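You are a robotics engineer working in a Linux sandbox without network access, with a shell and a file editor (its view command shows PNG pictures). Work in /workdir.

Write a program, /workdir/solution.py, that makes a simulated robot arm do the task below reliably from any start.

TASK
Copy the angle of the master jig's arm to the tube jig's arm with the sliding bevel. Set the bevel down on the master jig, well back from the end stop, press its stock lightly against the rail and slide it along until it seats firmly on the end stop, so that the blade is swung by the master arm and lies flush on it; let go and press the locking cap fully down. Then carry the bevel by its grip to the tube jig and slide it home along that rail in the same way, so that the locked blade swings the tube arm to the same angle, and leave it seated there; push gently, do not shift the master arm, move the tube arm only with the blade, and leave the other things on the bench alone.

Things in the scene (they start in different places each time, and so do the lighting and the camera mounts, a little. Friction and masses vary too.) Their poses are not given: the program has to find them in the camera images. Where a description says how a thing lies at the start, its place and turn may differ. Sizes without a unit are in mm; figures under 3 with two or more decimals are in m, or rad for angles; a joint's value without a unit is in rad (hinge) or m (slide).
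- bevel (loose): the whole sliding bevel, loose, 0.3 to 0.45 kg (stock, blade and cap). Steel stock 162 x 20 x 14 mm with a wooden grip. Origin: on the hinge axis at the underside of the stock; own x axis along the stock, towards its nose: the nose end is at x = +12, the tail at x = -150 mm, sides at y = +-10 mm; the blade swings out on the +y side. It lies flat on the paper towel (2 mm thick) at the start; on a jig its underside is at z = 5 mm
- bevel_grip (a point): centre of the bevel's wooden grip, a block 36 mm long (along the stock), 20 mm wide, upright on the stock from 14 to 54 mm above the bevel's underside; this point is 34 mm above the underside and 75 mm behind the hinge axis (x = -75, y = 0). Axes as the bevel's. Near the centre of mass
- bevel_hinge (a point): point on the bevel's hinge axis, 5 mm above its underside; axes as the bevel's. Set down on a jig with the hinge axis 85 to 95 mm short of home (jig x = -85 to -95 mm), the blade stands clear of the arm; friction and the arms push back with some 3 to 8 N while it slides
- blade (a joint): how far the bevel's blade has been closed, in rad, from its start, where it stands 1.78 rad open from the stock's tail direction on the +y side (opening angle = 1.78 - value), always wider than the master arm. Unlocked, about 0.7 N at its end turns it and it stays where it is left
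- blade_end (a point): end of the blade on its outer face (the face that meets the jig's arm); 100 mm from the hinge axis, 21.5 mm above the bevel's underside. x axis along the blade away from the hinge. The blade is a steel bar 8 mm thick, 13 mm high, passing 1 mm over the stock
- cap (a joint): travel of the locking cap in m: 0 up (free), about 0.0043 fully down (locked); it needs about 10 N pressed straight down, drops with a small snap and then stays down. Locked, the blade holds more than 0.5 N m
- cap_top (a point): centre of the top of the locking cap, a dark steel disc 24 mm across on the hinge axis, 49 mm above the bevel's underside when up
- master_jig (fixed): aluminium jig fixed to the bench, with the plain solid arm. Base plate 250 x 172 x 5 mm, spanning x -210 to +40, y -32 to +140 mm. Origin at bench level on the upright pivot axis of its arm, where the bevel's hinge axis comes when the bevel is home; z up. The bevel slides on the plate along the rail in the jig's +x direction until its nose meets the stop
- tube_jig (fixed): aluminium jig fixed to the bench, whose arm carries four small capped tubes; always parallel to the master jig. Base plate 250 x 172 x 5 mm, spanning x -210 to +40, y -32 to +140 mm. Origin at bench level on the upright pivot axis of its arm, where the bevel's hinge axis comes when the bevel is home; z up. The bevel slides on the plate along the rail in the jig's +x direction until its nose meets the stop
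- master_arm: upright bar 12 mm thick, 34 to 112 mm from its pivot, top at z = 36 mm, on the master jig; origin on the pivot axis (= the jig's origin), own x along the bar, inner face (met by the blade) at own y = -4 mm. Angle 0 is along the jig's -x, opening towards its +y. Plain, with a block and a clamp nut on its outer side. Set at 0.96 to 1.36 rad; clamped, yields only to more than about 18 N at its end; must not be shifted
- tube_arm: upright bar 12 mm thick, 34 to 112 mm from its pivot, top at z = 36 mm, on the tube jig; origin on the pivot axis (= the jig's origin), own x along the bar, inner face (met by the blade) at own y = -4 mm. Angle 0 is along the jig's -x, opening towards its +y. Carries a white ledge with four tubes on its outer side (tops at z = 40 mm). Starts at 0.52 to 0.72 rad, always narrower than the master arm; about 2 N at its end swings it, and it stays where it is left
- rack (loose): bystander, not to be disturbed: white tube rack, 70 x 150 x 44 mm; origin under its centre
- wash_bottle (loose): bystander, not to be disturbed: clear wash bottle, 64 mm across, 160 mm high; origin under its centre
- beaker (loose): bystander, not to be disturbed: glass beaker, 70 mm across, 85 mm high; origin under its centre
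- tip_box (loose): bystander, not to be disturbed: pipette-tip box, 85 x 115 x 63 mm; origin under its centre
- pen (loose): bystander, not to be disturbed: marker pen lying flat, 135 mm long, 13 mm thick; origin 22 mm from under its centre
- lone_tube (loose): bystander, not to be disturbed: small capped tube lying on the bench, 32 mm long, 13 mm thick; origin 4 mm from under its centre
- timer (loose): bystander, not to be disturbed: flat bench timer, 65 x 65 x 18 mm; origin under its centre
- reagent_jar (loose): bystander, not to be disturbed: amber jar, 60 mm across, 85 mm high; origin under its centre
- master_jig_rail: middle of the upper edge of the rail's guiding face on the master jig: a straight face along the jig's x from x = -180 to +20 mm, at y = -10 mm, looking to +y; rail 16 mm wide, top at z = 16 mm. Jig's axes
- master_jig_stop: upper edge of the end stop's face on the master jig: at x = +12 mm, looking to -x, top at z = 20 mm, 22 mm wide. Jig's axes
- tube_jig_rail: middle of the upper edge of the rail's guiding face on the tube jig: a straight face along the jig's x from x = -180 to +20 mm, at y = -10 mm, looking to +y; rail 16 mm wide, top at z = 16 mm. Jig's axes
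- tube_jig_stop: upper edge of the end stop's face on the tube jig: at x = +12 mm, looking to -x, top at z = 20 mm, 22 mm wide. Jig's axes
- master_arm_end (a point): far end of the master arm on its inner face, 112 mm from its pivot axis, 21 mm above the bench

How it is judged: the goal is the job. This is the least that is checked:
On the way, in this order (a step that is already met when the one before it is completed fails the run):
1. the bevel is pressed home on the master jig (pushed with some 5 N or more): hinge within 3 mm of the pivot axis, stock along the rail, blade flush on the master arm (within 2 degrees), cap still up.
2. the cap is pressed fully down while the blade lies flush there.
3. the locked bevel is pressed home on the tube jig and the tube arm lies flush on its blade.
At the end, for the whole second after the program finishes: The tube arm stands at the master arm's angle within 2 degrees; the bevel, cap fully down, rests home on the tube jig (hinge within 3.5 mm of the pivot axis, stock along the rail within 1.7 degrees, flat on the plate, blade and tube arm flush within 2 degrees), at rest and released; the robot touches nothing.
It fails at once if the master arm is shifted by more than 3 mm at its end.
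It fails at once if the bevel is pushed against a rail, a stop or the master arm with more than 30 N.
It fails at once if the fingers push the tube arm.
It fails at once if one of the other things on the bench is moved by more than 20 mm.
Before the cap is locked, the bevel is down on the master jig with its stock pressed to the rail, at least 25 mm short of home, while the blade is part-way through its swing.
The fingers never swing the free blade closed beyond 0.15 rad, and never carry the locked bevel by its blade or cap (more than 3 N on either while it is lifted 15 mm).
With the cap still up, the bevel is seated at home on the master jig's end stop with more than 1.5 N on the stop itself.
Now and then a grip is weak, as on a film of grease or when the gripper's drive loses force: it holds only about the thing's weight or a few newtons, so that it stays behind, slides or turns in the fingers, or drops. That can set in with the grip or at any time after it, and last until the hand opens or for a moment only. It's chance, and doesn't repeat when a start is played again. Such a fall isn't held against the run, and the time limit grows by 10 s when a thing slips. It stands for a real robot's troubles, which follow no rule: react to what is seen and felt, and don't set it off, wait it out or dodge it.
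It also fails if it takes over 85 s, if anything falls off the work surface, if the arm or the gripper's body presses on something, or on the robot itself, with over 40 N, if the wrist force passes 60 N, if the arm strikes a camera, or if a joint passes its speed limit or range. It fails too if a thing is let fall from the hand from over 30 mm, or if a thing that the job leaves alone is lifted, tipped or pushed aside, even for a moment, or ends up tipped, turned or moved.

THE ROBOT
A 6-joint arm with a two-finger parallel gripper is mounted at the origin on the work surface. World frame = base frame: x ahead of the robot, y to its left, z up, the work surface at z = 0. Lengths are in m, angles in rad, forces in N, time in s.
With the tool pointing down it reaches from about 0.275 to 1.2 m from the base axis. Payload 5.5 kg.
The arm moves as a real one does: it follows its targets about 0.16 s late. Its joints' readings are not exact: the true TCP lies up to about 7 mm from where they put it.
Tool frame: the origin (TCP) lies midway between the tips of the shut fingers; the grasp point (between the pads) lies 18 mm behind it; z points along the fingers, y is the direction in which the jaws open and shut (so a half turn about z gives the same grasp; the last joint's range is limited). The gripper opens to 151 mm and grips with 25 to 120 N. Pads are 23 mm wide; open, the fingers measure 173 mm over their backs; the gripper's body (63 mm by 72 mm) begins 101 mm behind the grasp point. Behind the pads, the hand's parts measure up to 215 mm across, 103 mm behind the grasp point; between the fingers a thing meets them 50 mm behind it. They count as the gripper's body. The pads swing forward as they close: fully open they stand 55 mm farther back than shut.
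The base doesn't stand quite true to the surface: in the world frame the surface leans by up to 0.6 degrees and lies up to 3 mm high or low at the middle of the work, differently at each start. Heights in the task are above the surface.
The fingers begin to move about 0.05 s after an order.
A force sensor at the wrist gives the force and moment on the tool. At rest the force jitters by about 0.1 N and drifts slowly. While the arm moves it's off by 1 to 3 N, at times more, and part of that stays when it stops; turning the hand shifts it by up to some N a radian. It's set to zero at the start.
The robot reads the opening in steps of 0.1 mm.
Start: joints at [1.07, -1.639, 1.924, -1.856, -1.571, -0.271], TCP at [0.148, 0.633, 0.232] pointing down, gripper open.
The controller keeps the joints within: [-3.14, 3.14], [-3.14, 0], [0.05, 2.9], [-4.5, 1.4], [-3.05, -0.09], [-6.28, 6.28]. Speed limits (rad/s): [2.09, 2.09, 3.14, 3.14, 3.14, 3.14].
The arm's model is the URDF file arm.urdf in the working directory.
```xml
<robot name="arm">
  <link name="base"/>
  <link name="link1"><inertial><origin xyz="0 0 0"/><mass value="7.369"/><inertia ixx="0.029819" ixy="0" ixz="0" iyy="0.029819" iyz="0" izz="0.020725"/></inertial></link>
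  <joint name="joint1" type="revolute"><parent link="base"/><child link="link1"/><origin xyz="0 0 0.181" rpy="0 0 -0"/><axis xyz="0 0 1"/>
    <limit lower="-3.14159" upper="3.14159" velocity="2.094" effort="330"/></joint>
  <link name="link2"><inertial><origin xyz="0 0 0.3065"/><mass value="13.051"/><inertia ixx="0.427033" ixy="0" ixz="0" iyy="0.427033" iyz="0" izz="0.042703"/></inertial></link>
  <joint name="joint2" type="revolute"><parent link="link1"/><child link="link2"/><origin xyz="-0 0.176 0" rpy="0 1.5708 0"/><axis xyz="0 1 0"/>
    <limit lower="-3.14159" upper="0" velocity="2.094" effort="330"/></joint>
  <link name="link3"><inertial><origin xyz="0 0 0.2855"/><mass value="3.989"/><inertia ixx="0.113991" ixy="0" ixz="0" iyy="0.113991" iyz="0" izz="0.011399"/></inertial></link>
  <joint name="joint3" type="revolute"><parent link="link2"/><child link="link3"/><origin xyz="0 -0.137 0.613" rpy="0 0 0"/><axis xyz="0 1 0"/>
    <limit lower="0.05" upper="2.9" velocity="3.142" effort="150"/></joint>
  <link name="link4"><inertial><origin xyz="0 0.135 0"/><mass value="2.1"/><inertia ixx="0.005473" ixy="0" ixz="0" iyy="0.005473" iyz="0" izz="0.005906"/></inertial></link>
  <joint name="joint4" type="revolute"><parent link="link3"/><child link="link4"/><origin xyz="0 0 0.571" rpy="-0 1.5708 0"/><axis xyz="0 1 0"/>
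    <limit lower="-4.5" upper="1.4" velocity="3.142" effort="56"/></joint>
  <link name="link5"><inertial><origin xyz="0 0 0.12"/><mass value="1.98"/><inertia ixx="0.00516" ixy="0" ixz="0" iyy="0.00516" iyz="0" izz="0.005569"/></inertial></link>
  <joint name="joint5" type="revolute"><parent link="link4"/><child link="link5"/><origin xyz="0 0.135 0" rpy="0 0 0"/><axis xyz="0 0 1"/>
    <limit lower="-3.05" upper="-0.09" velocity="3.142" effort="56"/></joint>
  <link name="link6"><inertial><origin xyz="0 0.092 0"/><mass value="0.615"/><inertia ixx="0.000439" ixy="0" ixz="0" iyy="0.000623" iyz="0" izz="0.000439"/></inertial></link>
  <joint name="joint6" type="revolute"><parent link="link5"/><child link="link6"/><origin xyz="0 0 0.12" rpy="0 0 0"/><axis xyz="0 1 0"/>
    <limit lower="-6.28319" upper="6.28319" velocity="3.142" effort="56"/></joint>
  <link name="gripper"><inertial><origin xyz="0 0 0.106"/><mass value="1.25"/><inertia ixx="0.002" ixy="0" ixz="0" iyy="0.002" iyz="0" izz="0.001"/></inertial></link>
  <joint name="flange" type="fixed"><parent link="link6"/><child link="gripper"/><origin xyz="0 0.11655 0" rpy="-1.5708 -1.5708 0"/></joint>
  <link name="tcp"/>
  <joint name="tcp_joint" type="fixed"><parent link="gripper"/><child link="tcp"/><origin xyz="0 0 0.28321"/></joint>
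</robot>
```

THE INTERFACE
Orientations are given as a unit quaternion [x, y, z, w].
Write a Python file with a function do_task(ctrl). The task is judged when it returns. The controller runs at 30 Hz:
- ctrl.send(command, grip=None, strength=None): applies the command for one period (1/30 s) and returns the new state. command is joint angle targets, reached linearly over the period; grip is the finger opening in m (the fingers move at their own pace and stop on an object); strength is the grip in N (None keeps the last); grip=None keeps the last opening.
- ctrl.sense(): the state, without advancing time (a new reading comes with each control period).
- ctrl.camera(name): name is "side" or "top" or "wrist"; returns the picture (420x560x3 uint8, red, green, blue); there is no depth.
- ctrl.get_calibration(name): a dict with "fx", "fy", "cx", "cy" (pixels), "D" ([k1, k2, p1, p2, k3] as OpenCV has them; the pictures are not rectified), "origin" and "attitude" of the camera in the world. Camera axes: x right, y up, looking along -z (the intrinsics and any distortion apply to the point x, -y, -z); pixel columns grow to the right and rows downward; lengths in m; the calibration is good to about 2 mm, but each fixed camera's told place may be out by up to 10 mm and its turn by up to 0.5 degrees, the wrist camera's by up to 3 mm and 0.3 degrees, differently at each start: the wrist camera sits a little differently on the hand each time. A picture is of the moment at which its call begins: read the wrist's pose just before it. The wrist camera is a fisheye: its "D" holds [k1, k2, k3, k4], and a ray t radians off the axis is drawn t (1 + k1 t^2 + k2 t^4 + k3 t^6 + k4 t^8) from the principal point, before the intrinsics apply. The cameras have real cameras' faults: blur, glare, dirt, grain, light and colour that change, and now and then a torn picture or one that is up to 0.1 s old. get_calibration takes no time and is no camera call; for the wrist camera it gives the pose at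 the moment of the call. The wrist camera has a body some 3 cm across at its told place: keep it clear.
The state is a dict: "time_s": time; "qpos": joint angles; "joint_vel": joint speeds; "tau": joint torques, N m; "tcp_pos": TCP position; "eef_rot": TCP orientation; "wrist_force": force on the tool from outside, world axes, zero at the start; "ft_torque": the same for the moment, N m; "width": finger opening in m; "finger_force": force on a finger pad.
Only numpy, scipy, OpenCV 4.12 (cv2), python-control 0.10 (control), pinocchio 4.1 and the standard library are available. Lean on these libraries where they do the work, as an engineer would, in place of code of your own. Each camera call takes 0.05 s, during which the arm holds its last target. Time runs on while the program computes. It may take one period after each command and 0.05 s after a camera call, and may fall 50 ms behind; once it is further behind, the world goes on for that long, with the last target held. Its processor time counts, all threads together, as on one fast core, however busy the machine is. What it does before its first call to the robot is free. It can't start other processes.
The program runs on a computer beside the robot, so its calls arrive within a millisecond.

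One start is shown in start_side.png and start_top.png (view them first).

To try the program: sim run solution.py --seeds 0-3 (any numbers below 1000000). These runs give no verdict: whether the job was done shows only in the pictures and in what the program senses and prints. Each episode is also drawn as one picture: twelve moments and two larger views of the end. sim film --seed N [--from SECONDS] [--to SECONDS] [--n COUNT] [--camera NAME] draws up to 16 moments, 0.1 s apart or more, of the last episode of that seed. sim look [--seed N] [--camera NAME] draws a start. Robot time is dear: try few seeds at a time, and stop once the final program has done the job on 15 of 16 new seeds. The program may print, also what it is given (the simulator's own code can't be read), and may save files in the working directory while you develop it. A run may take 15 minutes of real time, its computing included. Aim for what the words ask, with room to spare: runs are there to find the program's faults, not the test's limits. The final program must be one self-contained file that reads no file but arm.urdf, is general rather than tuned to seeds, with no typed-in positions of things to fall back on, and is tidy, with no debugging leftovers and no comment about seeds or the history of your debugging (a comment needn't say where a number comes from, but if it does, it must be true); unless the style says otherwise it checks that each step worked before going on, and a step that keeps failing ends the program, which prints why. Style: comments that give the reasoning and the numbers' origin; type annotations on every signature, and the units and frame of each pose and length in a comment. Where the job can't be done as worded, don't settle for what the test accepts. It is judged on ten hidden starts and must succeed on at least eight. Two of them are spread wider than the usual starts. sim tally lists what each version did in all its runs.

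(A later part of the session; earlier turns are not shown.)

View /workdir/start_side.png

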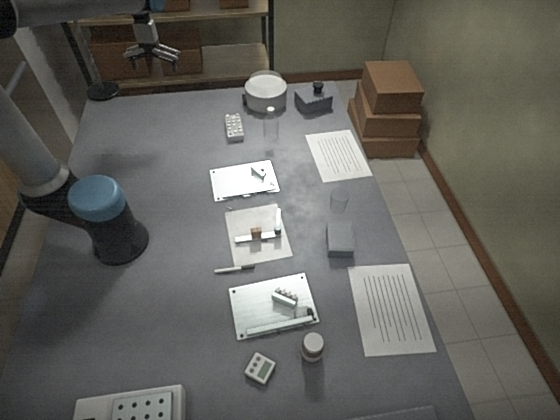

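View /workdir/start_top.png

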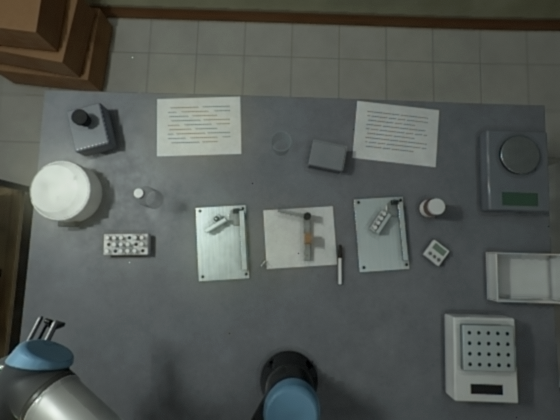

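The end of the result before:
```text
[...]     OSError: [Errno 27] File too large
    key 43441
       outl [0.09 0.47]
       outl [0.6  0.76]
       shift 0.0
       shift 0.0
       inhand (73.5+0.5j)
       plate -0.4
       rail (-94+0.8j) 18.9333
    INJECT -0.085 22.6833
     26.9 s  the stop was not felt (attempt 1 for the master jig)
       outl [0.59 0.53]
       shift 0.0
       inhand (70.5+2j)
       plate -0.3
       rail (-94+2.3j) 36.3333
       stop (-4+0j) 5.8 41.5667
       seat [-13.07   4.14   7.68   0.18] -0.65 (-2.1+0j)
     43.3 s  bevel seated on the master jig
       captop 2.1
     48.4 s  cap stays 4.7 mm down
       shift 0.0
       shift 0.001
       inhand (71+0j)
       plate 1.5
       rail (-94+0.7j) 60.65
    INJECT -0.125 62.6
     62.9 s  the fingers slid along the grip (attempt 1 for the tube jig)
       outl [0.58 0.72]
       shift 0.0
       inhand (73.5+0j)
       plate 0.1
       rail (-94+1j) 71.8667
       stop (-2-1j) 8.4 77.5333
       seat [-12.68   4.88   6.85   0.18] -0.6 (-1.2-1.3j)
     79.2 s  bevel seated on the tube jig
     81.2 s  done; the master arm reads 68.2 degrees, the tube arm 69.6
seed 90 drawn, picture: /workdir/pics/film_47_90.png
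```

```bash
cd /workdir; grep -v '#DBG' dev.py > solution.py; awk 'length>100{print FILENAME": "FNR": "length}' solution.py; python -m pyflakes solution.py 2>&1 | head; cat solution.py
```

```text
solution.py: 767: 101
"""Copy the master jig's angle to the tube jig with the sliding bevel.

The fixed cameras find the jigs and the bevel roughly, the wrist camera finds them to a few
millimetres, and the plate, the rail, the stop and the cap are then found by touch.

Conventions: lengths in m, angles in rad, forces in N, moments in N m, times in s. A point in a
level plane is the complex number x + iy. The hand always points down. Its "hand frame" has its
origin at the TCP, x along the tool's x (towards the wrist camera) and z up; the bevel is held with
its own x axis along that x, which puts the wrist camera right over the cap.
"""
from __future__ import annotations

import itertools
from dataclasses import dataclass
from typing import Any, Callable

import cv2
import numpy as np
import pinocchio as pin
from scipy import ndimage, optimize
from scipy.spatial.transform import Rotation

Array = np.ndarray

# Jig, in the jig's frame (m): from the task, except where a comment says otherwise.
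PLATE_MIDDLE = -0.085 + 0.054j
PLATE_HALF = 0.125 + 0.086j
PLATE_TOP = 0.005
STOP_TOP = 0.020
ARM_TOP = 0.036
ARM_FACES = (0.004, 0.016)  # inner and outer, from the line through the pivot
# Read off rectified wrist pictures: a dark screw 12 mm in from each corner, and the dark stop.
SCREWS = np.array([-0.198 - 0.020j, -0.198 + 0.128j, 0.028 + 0.128j, 0.028 - 0.020j])
STOP_MIDDLE = 0.021 + 0.002j

# Bench, in the world (m): the stretch in front of the robot that is searched for the jigs.
BENCH_MIDDLE = 0.58 + 0j
BENCH_HALF = 0.38 + 0.75j
TOWEL_TOP = 0.002

# Bevel, in the bevel's frame (m), from the task.
GRIP_MIDDLE = -0.075
GRIP_HALF = 0.018 + 0.010j
GRIP_TOP = 0.054
CAP_TOP = 0.049
CAP_RIM = 0.012 * np.exp(2j * np.pi * np.arange(24) / 24)  # points about the hinge axis
CAP_TRAVEL = 0.0043

# Robot.
PERIOD = 1 / 30
LAG = 0.16
CAMERA_ASIDE = 0.019  # m that the wrist camera sits to the hand's right, from its calibration
# N m/rad: joint torque over joint deflection, measured while pressing the bevel on a jig.
JOINT_STIFFNESS = np.array([16000, 15500, 5800, 2400, 2400, 2400])
PAD_COMPLIANCE = 1.5e-5  # m/N that pads and contact add, measured against the stop
FORCE_BANDWIDTH = 2.0  # 1/s; times the lag this is a third, so the force loop hardly overshoots
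YAW_ADMITTANCE = 0.03  # rad/s per N m
BUMP = 14.0  # N that stop a free move: twice the bevel's weight and the sensor's error together

# How the job is done.
# Places of the hand (m, jig frame) from which the wrist camera sees all four screws. The first two
# lie far apart to fix the height; the others are spares, for glare or dirt on the lens.
STANDS = (-0.19 + 0.09j, -0.19 + 0j, -0.21 + 0.03j, -0.21 + 0.08j)
STAND_HEIGHT = 0.12  # m, TCP over the bench
TCP_ON_BEVEL = 0.022  # m over the bevel's underside: 8 over the stock and 11 mm over the rail
OPENING = 0.045  # m: 12 mm of room on each side of the grip
GRIP_FORCE = 60.0
SQUEEZED_WIDTH = 0.018  # m that the fingers read on the 20 mm grip at GRIP_FORCE
CARRY_HEIGHT = 0.050  # m, underside over the bench: 10 mm over the tubes
SET_DOWN = -0.094 + 0.005j  # m, hinge in the jig's frame: blade clear of the arm, stock of the rail
HOVER = 0.007  # m over the plate from where the bevel is let down by feel
PLATE_FORCE = 6.0  # N: the bevel's weight (3 to 4.4 N) and a little, to keep it down
RAIL_FORCE = 4.5
SEAT_FORCE = 13.0  # N: 5 N more than the most that sliding takes, under half the 30 N allowed
# N m about the TCP. The rail can give -0.05 to 0.4 N m at RAIL_FORCE where it is shortest, and an
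# arm adds up to 0.2 N m, so this value is reached only with the stock flat along the rail.
RAIL_MOMENT = 0.18
STOP_DOUBT = 0.009  # m that the stop may be nearer or farther than the camera puts it
ATTEMPTS = 6


class Failure(Exception):
    """The job cannot go on."""


class Setback(Exception):
    """A step went wrong in a way that a fresh look and a fresh grip may mend."""


# ---------------------------------------------------------------------------------- geometry


def wrap(angle: float) -> float:
    """The same angle within -pi to pi."""
    return (angle + np.pi) % (2 * np.pi) - np.pi


@dataclass(frozen=True)
class Pose:
    """A level frame: origin xy and z (m) and turn about z (rad), in the world unless said."""

    xy: complex
    z: float
    yaw: float

    def point(self, local: complex | Array) -> complex | Array:
        """Points of this frame (m) in its parent frame."""
        return self.xy + local * np.exp(1j * self.yaw)

    def local(self, point: complex | Array) -> complex | Array:
        """Points of the parent frame (m) in this frame."""
        return (point - self.xy) * np.exp(-1j * self.yaw)

    def shifted(self, xy: complex = 0, z: float = 0.0, yaw: float = 0.0) -> Pose:
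        """This frame moved along its own axes (m) and turned (rad)."""
        return Pose(complex(self.point(xy)), self.z + z, self.yaw + yaw)

    def at_height(self, z: float) -> Pose:
        """This frame at another height (m, parent frame)."""
        return Pose(self.xy, z, self.yaw)

    def towards(self, goal: Pose, share: float) -> Pose:
        """The frame a share (0 to 1) of the shortest way to the goal."""
        return Pose(self.xy + share * (goal.xy - self.xy), self.z + share * (goal.z - self.z),
                    self.yaw + share * wrap(goal.yaw - self.yaw))


def on_plate(jig: Pose, point: complex) -> bool:
    """Whether a point (m, world) lies over the jig's base plate."""
    offset = jig.local(point) - PLATE_MIDDLE
    return abs(offset.real) < PLATE_HALF.real and abs(offset.imag) < PLATE_HALF.imag


def lattice(spacing: float, count: int) -> Array:
    """A square grid of points (m) about the origin, `count` of them to each side."""
    line = spacing * np.arange(-count, count + 1)
    return (line[:, None] + 1j * line).ravel()


def rectangle(middle: complex, half: complex, count: int) -> tuple[Array, Array]:
    """Points (m) on a rectangle's four sides, corners left out, and their outward normals."""
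    normals = np.array([1, 1j, -1, -1j])[:, None] * np.ones(count)
    unit = normals * (1 + 1j * np.linspace(-0.8, 0.8, count))
    return middle + unit.real * half.real + 1j * unit.imag * half.imag, normals


# ------------------------------------------------------------------------------------ vision


@dataclass(frozen=True)
class View:
    """A picture and the camera's calibration at that moment."""

    image: Array
    calibration: dict[str, Any]
    fisheye: bool


class Plan:
    """A picture redrawn as a true-to-scale map of one level plane."""

    def __init__(self, view: View, centre: Pose, half: complex, step: float) -> None:
        """Map the plane of `centre` (world) out to +-`half` (m), at `step` m to the pixel."""
        cal = view.calibration
        self.step = step
        self.corner = centre.shifted(-half)
        self.eye = complex(*cal["origin"][:2])  # m, world: the point under the camera
        self.depth = cal["origin"][2] - centre.z  # m from the camera down to the plane
        along, start = step * np.exp(1j * centre.yaw), self.corner.xy - self.eye
        pixel_to_ray = np.array([[along.real, -along.imag, start.real],
                                 [along.imag, along.real, start.imag],
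                                 [0, 0, -self.depth]])
        to_camera = np.diag([1, -1, -1]) @ Rotation.from_quat(cal["attitude"]).as_matrix().T
        intrinsics = np.array([[cal["fx"], 0, cal["cx"]], [0, cal["fy"], cal["cy"]], [0, 0, 1]])
        size = (round(2 * half.real / step) + 1, round(2 * half.imag / step) + 1)
        # OpenCV takes any homography as the rectifying transform, so one map undoes both the
        # lens and the perspective.
        maps = (cv2.fisheye if view.fisheye else cv2).initUndistortRectifyMap(
            intrinsics, np.asarray(cal["D"], float), np.linalg.inv(to_camera @ pixel_to_ray),
            np.eye(3), size, cv2.CV_32FC1)
        self.rgb = cv2.remap(view.image, *maps, cv2.INTER_CUBIC).astype(np.float32)
        # Contrast on a log scale does not depend on how bright the light is.
        self.grey = np.log(self.rgb.mean(axis=2) + 8)

    def blur(self, layer: Array, sigma: float) -> Array:
        """The layer smoothed over `sigma` (m)."""
        return cv2.GaussianBlur(layer, (0, 0), sigma / self.step)

    def apparent(self, points: Array, above: float) -> Array:
        """Where (m, world) the map shows points (m, world) that lie `above` (m) its plane."""
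        return self.eye + (points - self.eye) * self.depth / (self.depth - above)

    def sample(self, layer: Array, points: Array, above: float = 0.0) -> Array:
        """The layer's values for points (m, world) that lie `above` (m) the plane."""
        pixels = self.corner.local(self.apparent(points, above)) / self.step
        return ndimage.map_coordinates(layer, [pixels.imag, pixels.real], order=1, mode="nearest")

    def across(self, edges: Array, points: Array, normals: Array, above: float = 0.0) -> Array:
        """Mean rise of an edge layer along the normals (world), over the points' last axis."""
        return (self.sample(edges, points, above) * np.conj(normals)).real.mean(axis=-1)

    def peaks(self, layer: Array, least: float, spacing: float, most: int) -> Array:
        """The layer's highest peaks (m, world), `spacing` (m) or more apart, highest first."""
        size = 2 * round(spacing / self.step) + 1
        is_peak = (layer == cv2.dilate(layer, np.ones((size, size), np.uint8))) & (layer > least)
        rows, cols = np.argwhere(is_peak[1:-1, 1:-1]).T + 1
        order = np.argsort(-layer[rows, cols])[:most]
        rows, cols = rows[order], cols[order]

        def vertex(before: Array, after: Array) -> Array:
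            return (before - after) / (2 * (before + after - 2 * layer[rows, cols]) - 1e-9)

        x = cols + vertex(layer[rows, cols - 1], layer[rows, cols + 1])
        y = rows + vertex(layer[rows - 1, cols], layer[rows + 1, cols])
        return self.corner.point(self.step * (x + 1j * y))

    def dark_spots(self, sigma: float) -> Array:
        """The Hessian's smaller eigenvalue at scale `sigma` (m): high on dots, not on edges."""
        smooth = self.blur(self.grey, sigma)
        xx, yy, xy = (cv2.Sobel(smooth, -1, *order) for order in ((2, 0), (0, 2), (1, 1)))
        return ((xx + yy) / 2 - np.hypot((xx - yy) / 2, xy)) * (sigma / self.step) ** 2

    def edges(self, layer: Array, knee: float) -> Array:
        """Gradient (world axes), levelling off at 1 past `knee` (per m) so glints count little."""
        smooth = self.blur(layer, 0.001)
        slope = (cv2.Sobel(smooth, -1, 1, 0) + 1j * cv2.Sobel(smooth, -1, 0, 1)) / (8 * self.step)
        return slope / (np.abs(slope) + knee) * np.exp(1j * self.corner.yaw)

    def wood(self) -> Array:
        """How much more orange each pixel is than the grey surroundings."""
        red, green, blue = cv2.split(self.blur(self.rgb, 0.001))
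        tint = (red - (2 * green + blue) / 3) / (red + green + blue + 30)
        return tint - np.median(tint[::4, ::4])


@dataclass(frozen=True)
class Sighting:
    """A jig's screws in one picture."""

    jig: Pose  # world, taking the bench to be at z = 0
    screws: Array  # m, jig frame: those that were seen
    dots: Array  # m, world: where the plan shows them
    plan: Plan


def find_jigs(view: View, rough: Pose | None = None) -> list[Sighting]:
    """The jigs in a picture, best first: anywhere on the bench, or near a `rough` pose (world).

    Every pair of dark dots that could be two of a jig's screws proposes a pose. It scores up to 1
    for each screw, for each edge of the plate, and for the stop being at the right end. Near a
    rough pose less is asked, as an overexposed picture shows just two screws and the stop.
    """
    if rough is None:
        plan = Plan(view, Pose(BENCH_MIDDLE, PLATE_TOP, 0.0), BENCH_HALF, 0.002)
        least_score, least_screws = 4.5, 3
    else:
        plan = Plan(view, rough.shifted(PLATE_MIDDLE, PLATE_TOP), PLATE_HALF + 0.04 + 0.04j, 0.001)
        least_score, least_screws = 1.5, 2
    spots = plan.dark_spots(0.0035)
    dots = plan.peaks(spots, 0.02, 0.004, 200)
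    gaps = dots[None, :] - dots[:, None]
    turns, origins = [], []  # a turn is complex: it rotates and scales
    for a, b in itertools.combinations(SCREWS, 2):
        turn = gaps / (b - a)
        origin = dots[:, None] - a * turn
        fits = np.abs(np.abs(turn) - 1) < 0.05
        if rough is not None:
            fits &= np.abs(wrap(np.angle(turn) - rough.yaw)) < 0.035
            fits &= np.abs(origin - rough.xy) < 0.035
        turns.append(turn[fits])
        origins.append(origin[fits])
    turn, origin = np.concatenate(turns)[:, None], np.concatenate(origins)[:, None]

    score = np.sqrt(np.clip(plan.sample(spots, origin + turn * SCREWS) / 0.3, 0, 1)).sum(axis=1)
    shade = plan.blur(plan.grey, 0.003)
    stop = plan.sample(shade, origin + turn * STOP_MIDDLE, STOP_TOP - PLATE_TOP)
    opposite = plan.sample(shade, origin + turn * (2 * PLATE_MIDDLE - STOP_MIDDLE))
    score += np.tanh((opposite - stop)[:, 0] / 0.3)
    best = np.argsort(-score)[:200]
    turn, origin, score = turn[best], origin[best], score[best]
    edges = plan.edges(plan.grey, 15)
    for side, normals in zip(*rectangle(PLATE_MIDDLE, PLATE_HALF, 12)):
        score += np.abs(plan.across(edges, origin + turn * side, turn * normals))

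    found: list[Sighting] = []
    for k in np.argsort(-score)[:np.count_nonzero(score > least_score)]:
        misses = np.abs(dots - (origin[k] + turn[k] * SCREWS)[:, None])
        seen = misses.min(axis=1) < 0.004
        middle = origin[k, 0] + turn[k, 0] * PLATE_MIDDLE
        taken = any(abs(middle - other.jig.point(PLATE_MIDDLE)) < 0.17 for other in found)
        if seen.sum() >= least_screws and not taken:
            screws, matches = SCREWS[seen], dots[misses.argmin(axis=1)][seen]
            gain, shift = np.polyfit(screws, matches, 1)
            found.append(Sighting(Pose(shift, 0.0, float(np.angle(gain))), screws, matches, plan))
    return found


def fit_jig(sightings: list[Sighting], rough: Pose) -> Pose:
    """The jig's pose (world) that best explains close-up sightings from different places.

    Dots count as good to 0.7 mm; the rough pose's turn to 0.4 degrees and its height to 8 mm.
    """
    def pose(change: Array) -> Pose:
        return rough.shifted(complex(*change[:2]), *change[2:])

    def residuals(change: Array) -> Array:
        misses = np.concatenate([seen.plan.apparent(pose(change).point(seen.screws), change[2])
                                 - seen.dots for seen in sightings]) / 0.0007
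        return np.r_[misses.real, misses.imag, change[2] / 0.008, change[3] / 0.007]

    start = optimize.least_squares(residuals, np.zeros(4)).x
    return pose(optimize.least_squares(residuals, start, loss="soft_l1").x)


def arm_bearing(view: View, jig: Pose) -> float:
    """Mean bearing (rad, as the arm's angle) of all that stands on the jig's plate."""
< truncated lines 318-597 >
...e master arm is the wider one, by 0.24 rad at least.
        inspected = sorted((self.inspect(jig, overview) for jig in rough), key=lambda seen: seen[0])
        (_, self.tube), (_, self.master) = inspected
        self.master_angle = arm_angle(
            overview, min(rough, key=lambda jig: abs(jig.xy - self.master.xy)))

        between = Pose(np.mean([jig.point(PLATE_MIDDLE) for jig in rough]), TOWEL_TOP, rough[0].yaw)
        return find_bevel(overview, between, 0.2) or between.shifted(-GRIP_MIDDLE)

    def inspect(self, rough: Pose, overview: View) -> tuple[float, Pose]:
        """From a jig's rough pose, its arm's bearing (rad) and its close-up pose (world)."""
        sightings, views = [], []
        for stand in STANDS:
            self.robot.move(rough.shifted(stand, STAND_HEIGHT), 0.5)
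            self.robot.settle()
            views.append(self.robot.view())
            sightings += find_jigs(views[-1], rough)
            if len(sightings) >= 2:
                jig = fit_jig(sightings, rough)
                bearings = [arm_bearing(overview, rough), *(arm_bearing(v, jig) for v in views)]
                return float(np.mean(bearings)), jig
        raise Failure("the wrist camera does not show the jig")

    def compare_arms(self) -> None:
        """Look at the tube arm and say how it compares with the master arm."""
        self.robot.move(self.tube.shifted(STANDS[0], STAND_HEIGHT), 0.4)
        self.robot.settle()
        tube_angle = arm_angle(self.robot.view(), self.tube)
        if tube_angle is None or self.master_angle is None:
            self.note("done; the pictures are too washed out to compare the arms' angles")
            return
        master, tube = np.degrees([self.master_angle, tube_angle])
        reading = f"the master arm reads {master:.1f} degrees, the tube arm {tube:.1f}"
        if abs(master - tube) > 4:  # the 2 degrees allowed, and 1 for each reading
            raise Failure(reading)
        self.note(f"done; {reading}")

    def support_height(self, point: complex) -> float:
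        """Height (m, world) of what a bevel lies on with its grip at `point` (m, world)."""
        for jig in (self.master, self.tube):
            if on_plate(jig, point):
                return jig.z + PLATE_TOP
        share = np.clip(((point - self.master.xy) / (self.tube.xy - self.master.xy)).real, 0, 1)
        return self.master.towards(self.tube, share).z + TOWEL_TOP

    def locate(self, guess: Pose) -> Pose:
        """The bevel (world), seen from straight above so that the grip's sides do not show."""
        robot, height, reach = self.robot, 0.1, 0.1
        for _ in range(ATTEMPTS):
            grip = guess.shifted(GRIP_MIDDLE)
            grip = grip.at_height(self.support_height(grip.xy))
            # 35 mm back, the fingers do not hide the grip.
            robot.move(grip.shifted(-0.035 + 1j * CAMERA_ASIDE, height), 0.45)
            robot.settle()
            bevel = find_bevel(robot.view(), grip, reach)
            if bevel is None:
                height, reach = height + 0.03, 0.25
            elif (reach < 0.15 and abs(bevel.point(GRIP_MIDDLE) - grip.xy) < 0.025
                  and abs(wrap(bevel.yaw - guess.yaw)) < 0.2):
                return bevel
            else:
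                guess, height, reach = bevel, 0.1, 0.1
        raise Failure("the wrist camera does not show the bevel lying upright")

    # Handling the bevel.

    def over_grip(self, bevel: Pose) -> Pose:
        """The hand frame (world) that grips a bevel (world)."""
        return bevel.shifted(GRIP_MIDDLE - 1j * self.hinge_in_hand.imag, TCP_ON_BEVEL)

    def holding(self) -> bool:
        """Whether the fingers stand at the width of the grip."""
        return abs(self.robot.state["width"] - SQUEEZED_WIDTH) < 0.005

    def check_held(self) -> None:
        """Raise a Setback if the grip has left the fingers."""
        if not self.holding():
            raise Setback("the bevel is not between the fingers")

    def check_not_left_behind(self) -> None:
        """Raise a Setback if two pictures running show that the hand has slid along the grip."""
        self.check_held()
        for _ in range(2):
            cap = find_cap(self.robot.hand_view(1))
            # Next to the dark stop the cap reads up to 4 mm off.
            if cap is None or (self.hinge_in_hand - cap).real < 0.0055:
                return
        raise Setback("the fingers slid along the grip")

    def sinkage(self) -> float | None:
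        """How far (m) the bevel may have sunk in the fingers; None if it cannot be seen."""
        shift = grip_shift(self.gripped, grip_silhouette(self.robot.hand_view()))
        # The camera sees the grip obliquely: slips measured by touch were 3 to 4 times the shift.
        return None if shift is None else 4 * shift

    def grasp(self, hand: Pose) -> None:
        """Come down to a hand frame (world) and take hold of the grip."""
        robot = self.robot
        robot.opening = OPENING
        robot.move(hand.shifted(z=GRIP_TOP - TCP_ON_BEVEL + 0.02), 0.3)
        robot.move(hand, 0.1)
        robot.settle()
        self.squeeze()

    def squeeze(self) -> None:
        """Close the fingers on the grip and note how it looks in them."""
        robot = self.robot
        # Shut at full speed, the pads swing down on the bevel with 30 N. So they close slowly, and
        # the hand gives way in case the bevel lies against a rail.
        for opening in np.r_[np.full(3, 0.03), np.linspace(0.03, 0.014, 14), np.zeros(6)]:
            robot.opening = float(opening)
            robot.comply(fy=0, fz=0, mz=0)
        self.check_held()
        self.gripped = grip_silhouette(robot.hand_view())

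    def sight_hinge(self) -> None:
        """See where the hinge is in the hand; over the bare plate, where the cap stands out."""
        cap = find_cap(self.robot.hand_view())
        if cap is None:
            self.note("glare hides the cap: going by the last sight of it")
        elif abs(cap + GRIP_MIDDLE) > 0.01:
            raise Setback("the bevel does not sit squarely in the fingers")
        else:
            self.hinge_in_hand = cap

    def release(self) -> None:
        """Open the fingers."""
        self.robot.opening = OPENING
        self.robot.wait(0.3)

    def lower(self) -> None:
        """Bring a bevel that hangs askew down onto whatever is under it."""
        robot = self.robot
        robot.settle()
        floor = self.support_height(robot.target.xy) + TCP_ON_BEVEL
        robot.touch(0j, -0.009, 2.5, robot.target.z - floor)
        robot.wait(LAG)
        # Pressing on makes sure that it is borne, and turns it flatter if one end came down first.
        robot.touch(0j, -0.006, 10.0, robot.target.z - floor)

    def over_landing(self, jig: Pose, height: float) -> Pose:
        """The hand frame (world) that holds the bevel `height` (m) over its landing on a jig."""
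        return jig.shifted(SET_DOWN - self.hinge_in_hand, PLATE_TOP + TCP_ON_BEVEL + height)

    def carry(self, jig: Pose) -> None:
        """Take the held bevel to above the jig's plate, well back from the stop."""
        robot = self.robot
        if on_plate(self.master, robot.target.xy) or on_plate(self.tube, robot.target.xy):
            # Up, back and sideways at once frees the stock and the blade from rail, stop and arm.
            robot.move(robot.target.shifted(-0.008 + 0.003j, 0.005), 0.04, self.check_held)
        place = jig.local(robot.target.xy)
        if (-0.2 < place.real < GRIP_MIDDLE and abs(place.imag - 0.01) < 0.012
                and abs(wrap(robot.target.yaw - jig.yaw)) < 0.1):
            # It lies along this rail already, and nothing is in the way back.
            robot.move(self.over_landing(jig, HOVER), 0.12, self.check_held)
            return
        height = max(self.master.z, self.tube.z) + CARRY_HEIGHT + TCP_ON_BEVEL
        robot.move(robot.target.at_height(height), 0.09, self.check_held)
        # A bevel that sinks is put back: dropped on a rail, it could roll onto its side.
        # With less of the grip between them, the pads also close further.
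        if (self.sinkage() or 0.0) > 0.01 or robot.state["width"] < SQUEEZED_WIDTH - 0.0012:
            raise Setback("the bevel sank in the fingers")
        robot.move(self.over_landing(jig, 0.0).at_height(height), 0.3, self.check_held)

    def set_down(self, jig: Pose) -> None:
        """Let the bevel down until it is felt to stand on the plate."""
        robot = self.robot
        sunk = self.sinkage()
        self.check_held()
        self.sight_hinge()
        level = self.over_landing(jig, 0.0).z
        # The quick way down ends where the bevel is sure to hang clear; unseen, it all goes by feel.
        hover = robot.target.z - level
        if sunk is not None:
            hover = min(hover, HOVER + sunk)
        robot.move(self.over_landing(jig, hover), 0.09, self.check_held)
        robot.settle()
        landed = robot.touch(0j, -0.009, 2.5, hover + 0.011)
        self.check_held()
        off_height = robot.pose.z - level
        # Much too early, it is badly askew or rests on an arm, and cannot just be let go.
        if not landed or off_height > 0.012:
            raise Setback("the plate was not felt where it should be")
        # A bevel that has tipped in the fingers lands early (2.5 mm at one end is 2 degrees); one
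        # that was picked off a rail lands late, and the fingers would foul this rail.
        if abs(off_height) > 0.0025:
            self.note("the bevel landed off height: letting it lie flat and gripping it again")
            self.release()
            robot.move(robot.target.at_height(level), 0.05)
            self.squeeze()
            self.sight_hinge()

    def slide_home(self, jig: Pose) -> None:
        """Press the stock to the rail and slide it along until it seats on the stop."""
        robot = self.robot

        def hinge() -> complex:
            """The hinge (m, jig frame) if the arm were at its target."""
            return jig.local(robot.target.point(self.hinge_in_hand))

        # With half the usual load on the plate, friction cannot pass for the rail.
        if not robot.touch(-0.004j, 0.0, RAIL_FORCE, 0.014, fz=PLATE_FORCE / 2):
            raise Setback("the rail was not felt")
        along_rail = {"fy": RAIL_FORCE, "fz": PLATE_FORCE, "mz": RAIL_MOMENT}
        # Against the stop each mm costs 20 N, so the last stretch is taken at a creep.
        creep, resistance = 0.0045, []
        while (room := -STOP_DOUBT - hinge().real) > 0:
            speed = min(0.028, creep + 3 * room, creep * (1 + len(resistance)))
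            robot.comply(speed, **along_rail)
            resistance.append(-robot.wrench[0])
            if resistance[-1] > SEAT_FORCE + 2:
                robot.step(robot.target.shifted(-speed * LAG))
                raise Setback("the bevel jammed on the way")
            if len(resistance) % 10 == 0:
                self.check_not_left_behind()
        contact = min(np.median(resistance[-10:]) + 4, SEAT_FORCE)
        while robot.touch(complex(creep), 0.0, contact, STOP_DOUBT - hinge().real, **along_rail):
            pushes = []
            for _ in range(round(1.2 / PERIOD)):
                robot.comply(fx=-SEAT_FORCE, **along_rail)
                pushes.append(robot.wrench)
            self.check_not_left_behind()
            push, on_rail = np.mean(pushes[-8:], axis=0)[:2] * (-1, 1)
            if push > SEAT_FORCE - 2.5 and on_rail > RAIL_FORCE / 2:
                return
        raise Setback("the stop was not felt")

    def seat(self, jig: Pose, grip: Pose, name: str) -> Pose:
        """Fetch the bevel by the hand frame `grip` and leave it home on the jig.

        Returns the hand frame that grips it there. All poses are in the world.
        """
        robot = self.robot
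        for attempt in range(1, ATTEMPTS + 1):
            in_the_air = False
            try:
                self.grasp(grip)
                in_the_air = True
                self.carry(jig)
                self.set_down(jig)
                in_the_air = False
                self.slide_home(jig)
                seated = robot.pose
                before = grip_silhouette(robot.hand_view())
                self.release()
                # The unloaded hand itself springs 2 mm ahead.
                if (grip_shift(before, grip_silhouette(robot.hand_view())) or 0.0) > 0.0045:
                    raise Setback("the bevel moved as it was let go")
                self.note(f"bevel seated on the {name}")
                return seated
            except Setback as setback:
                self.note(f"{setback} (attempt {attempt} for the {name})")
            if in_the_air and robot.state["width"] > 0.005:
                self.lower()
            self.release()
            robot.settle()
            robot.move(robot.target.at_height(jig.z + 0.09), 0.2)
            if attempt < ATTEMPTS:
                grip = self.over_grip(self.locate(robot.target.shifted(-GRIP_MIDDLE)))
        raise Failure(f"the bevel could not be seated on the {name}")

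    def lock(self, seated: Pose) -> None:
        """Press the cap down with shut fingers; `seated` (world) is the hand frame at the grip."""
        robot = self.robot
        cap = seated.shifted(self.hinge_in_hand.real, CAP_TOP - TCP_ON_BEVEL)
        clear = cap.z + 0.022  # 17 mm over the grip
        robot.move(seated.at_height(clear), 0.2)
        robot.opening = 0.0
        robot.move(cap.at_height(clear), 0.3)
        robot.move(cap.shifted(z=0.008), 0.1)
        robot.settle()
        if not robot.touch(0j, -0.007, 3.0, 0.017):
            raise Failure("the cap was not felt")
        top = robot.pose.z
        # The fingertips give way sideways, lest they drag the bevel off its seat. The cap holds
        # them in z, which makes the arm three times as stiff sideways: hence the lower gain.
        no_drag = {"fx": 0.0, "fy": 0.0, "bandwidth": FORCE_BANDWIDTH / 3}
        for force in (17.0, 22.0, 27.0):  # the cap needs about 10 N
            robot.touch(0j, -0.004, force, 2 * CAP_TRAVEL, **no_drag)
            robot.wait(0.2)
            for _ in range(round(2.0 / PERIOD)):
                if robot.wrench[2] < 3.0:
                    break
                robot.comply(0j, 0.004, **no_drag)
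            # A locked cap does not follow the fingers back up.
            travel = top - robot.pose.z
            if travel > CAP_TRAVEL - 0.0008:
                self.note(f"cap stays {1000 * travel:.1f} mm down")
                robot.move(cap.at_height(clear), 0.1)
                return
        robot.move(cap.at_height(clear), 0.1)
        raise Failure("the cap does not stay down")


def do_task(ctrl: Any) -> None:
    """Entry point: do the job, or print why it was given up."""
    try:
        Job(Robot(ctrl)).run()
    except (Failure, Setback) as reason:
        print(f"Gave up: {reason}.")
```

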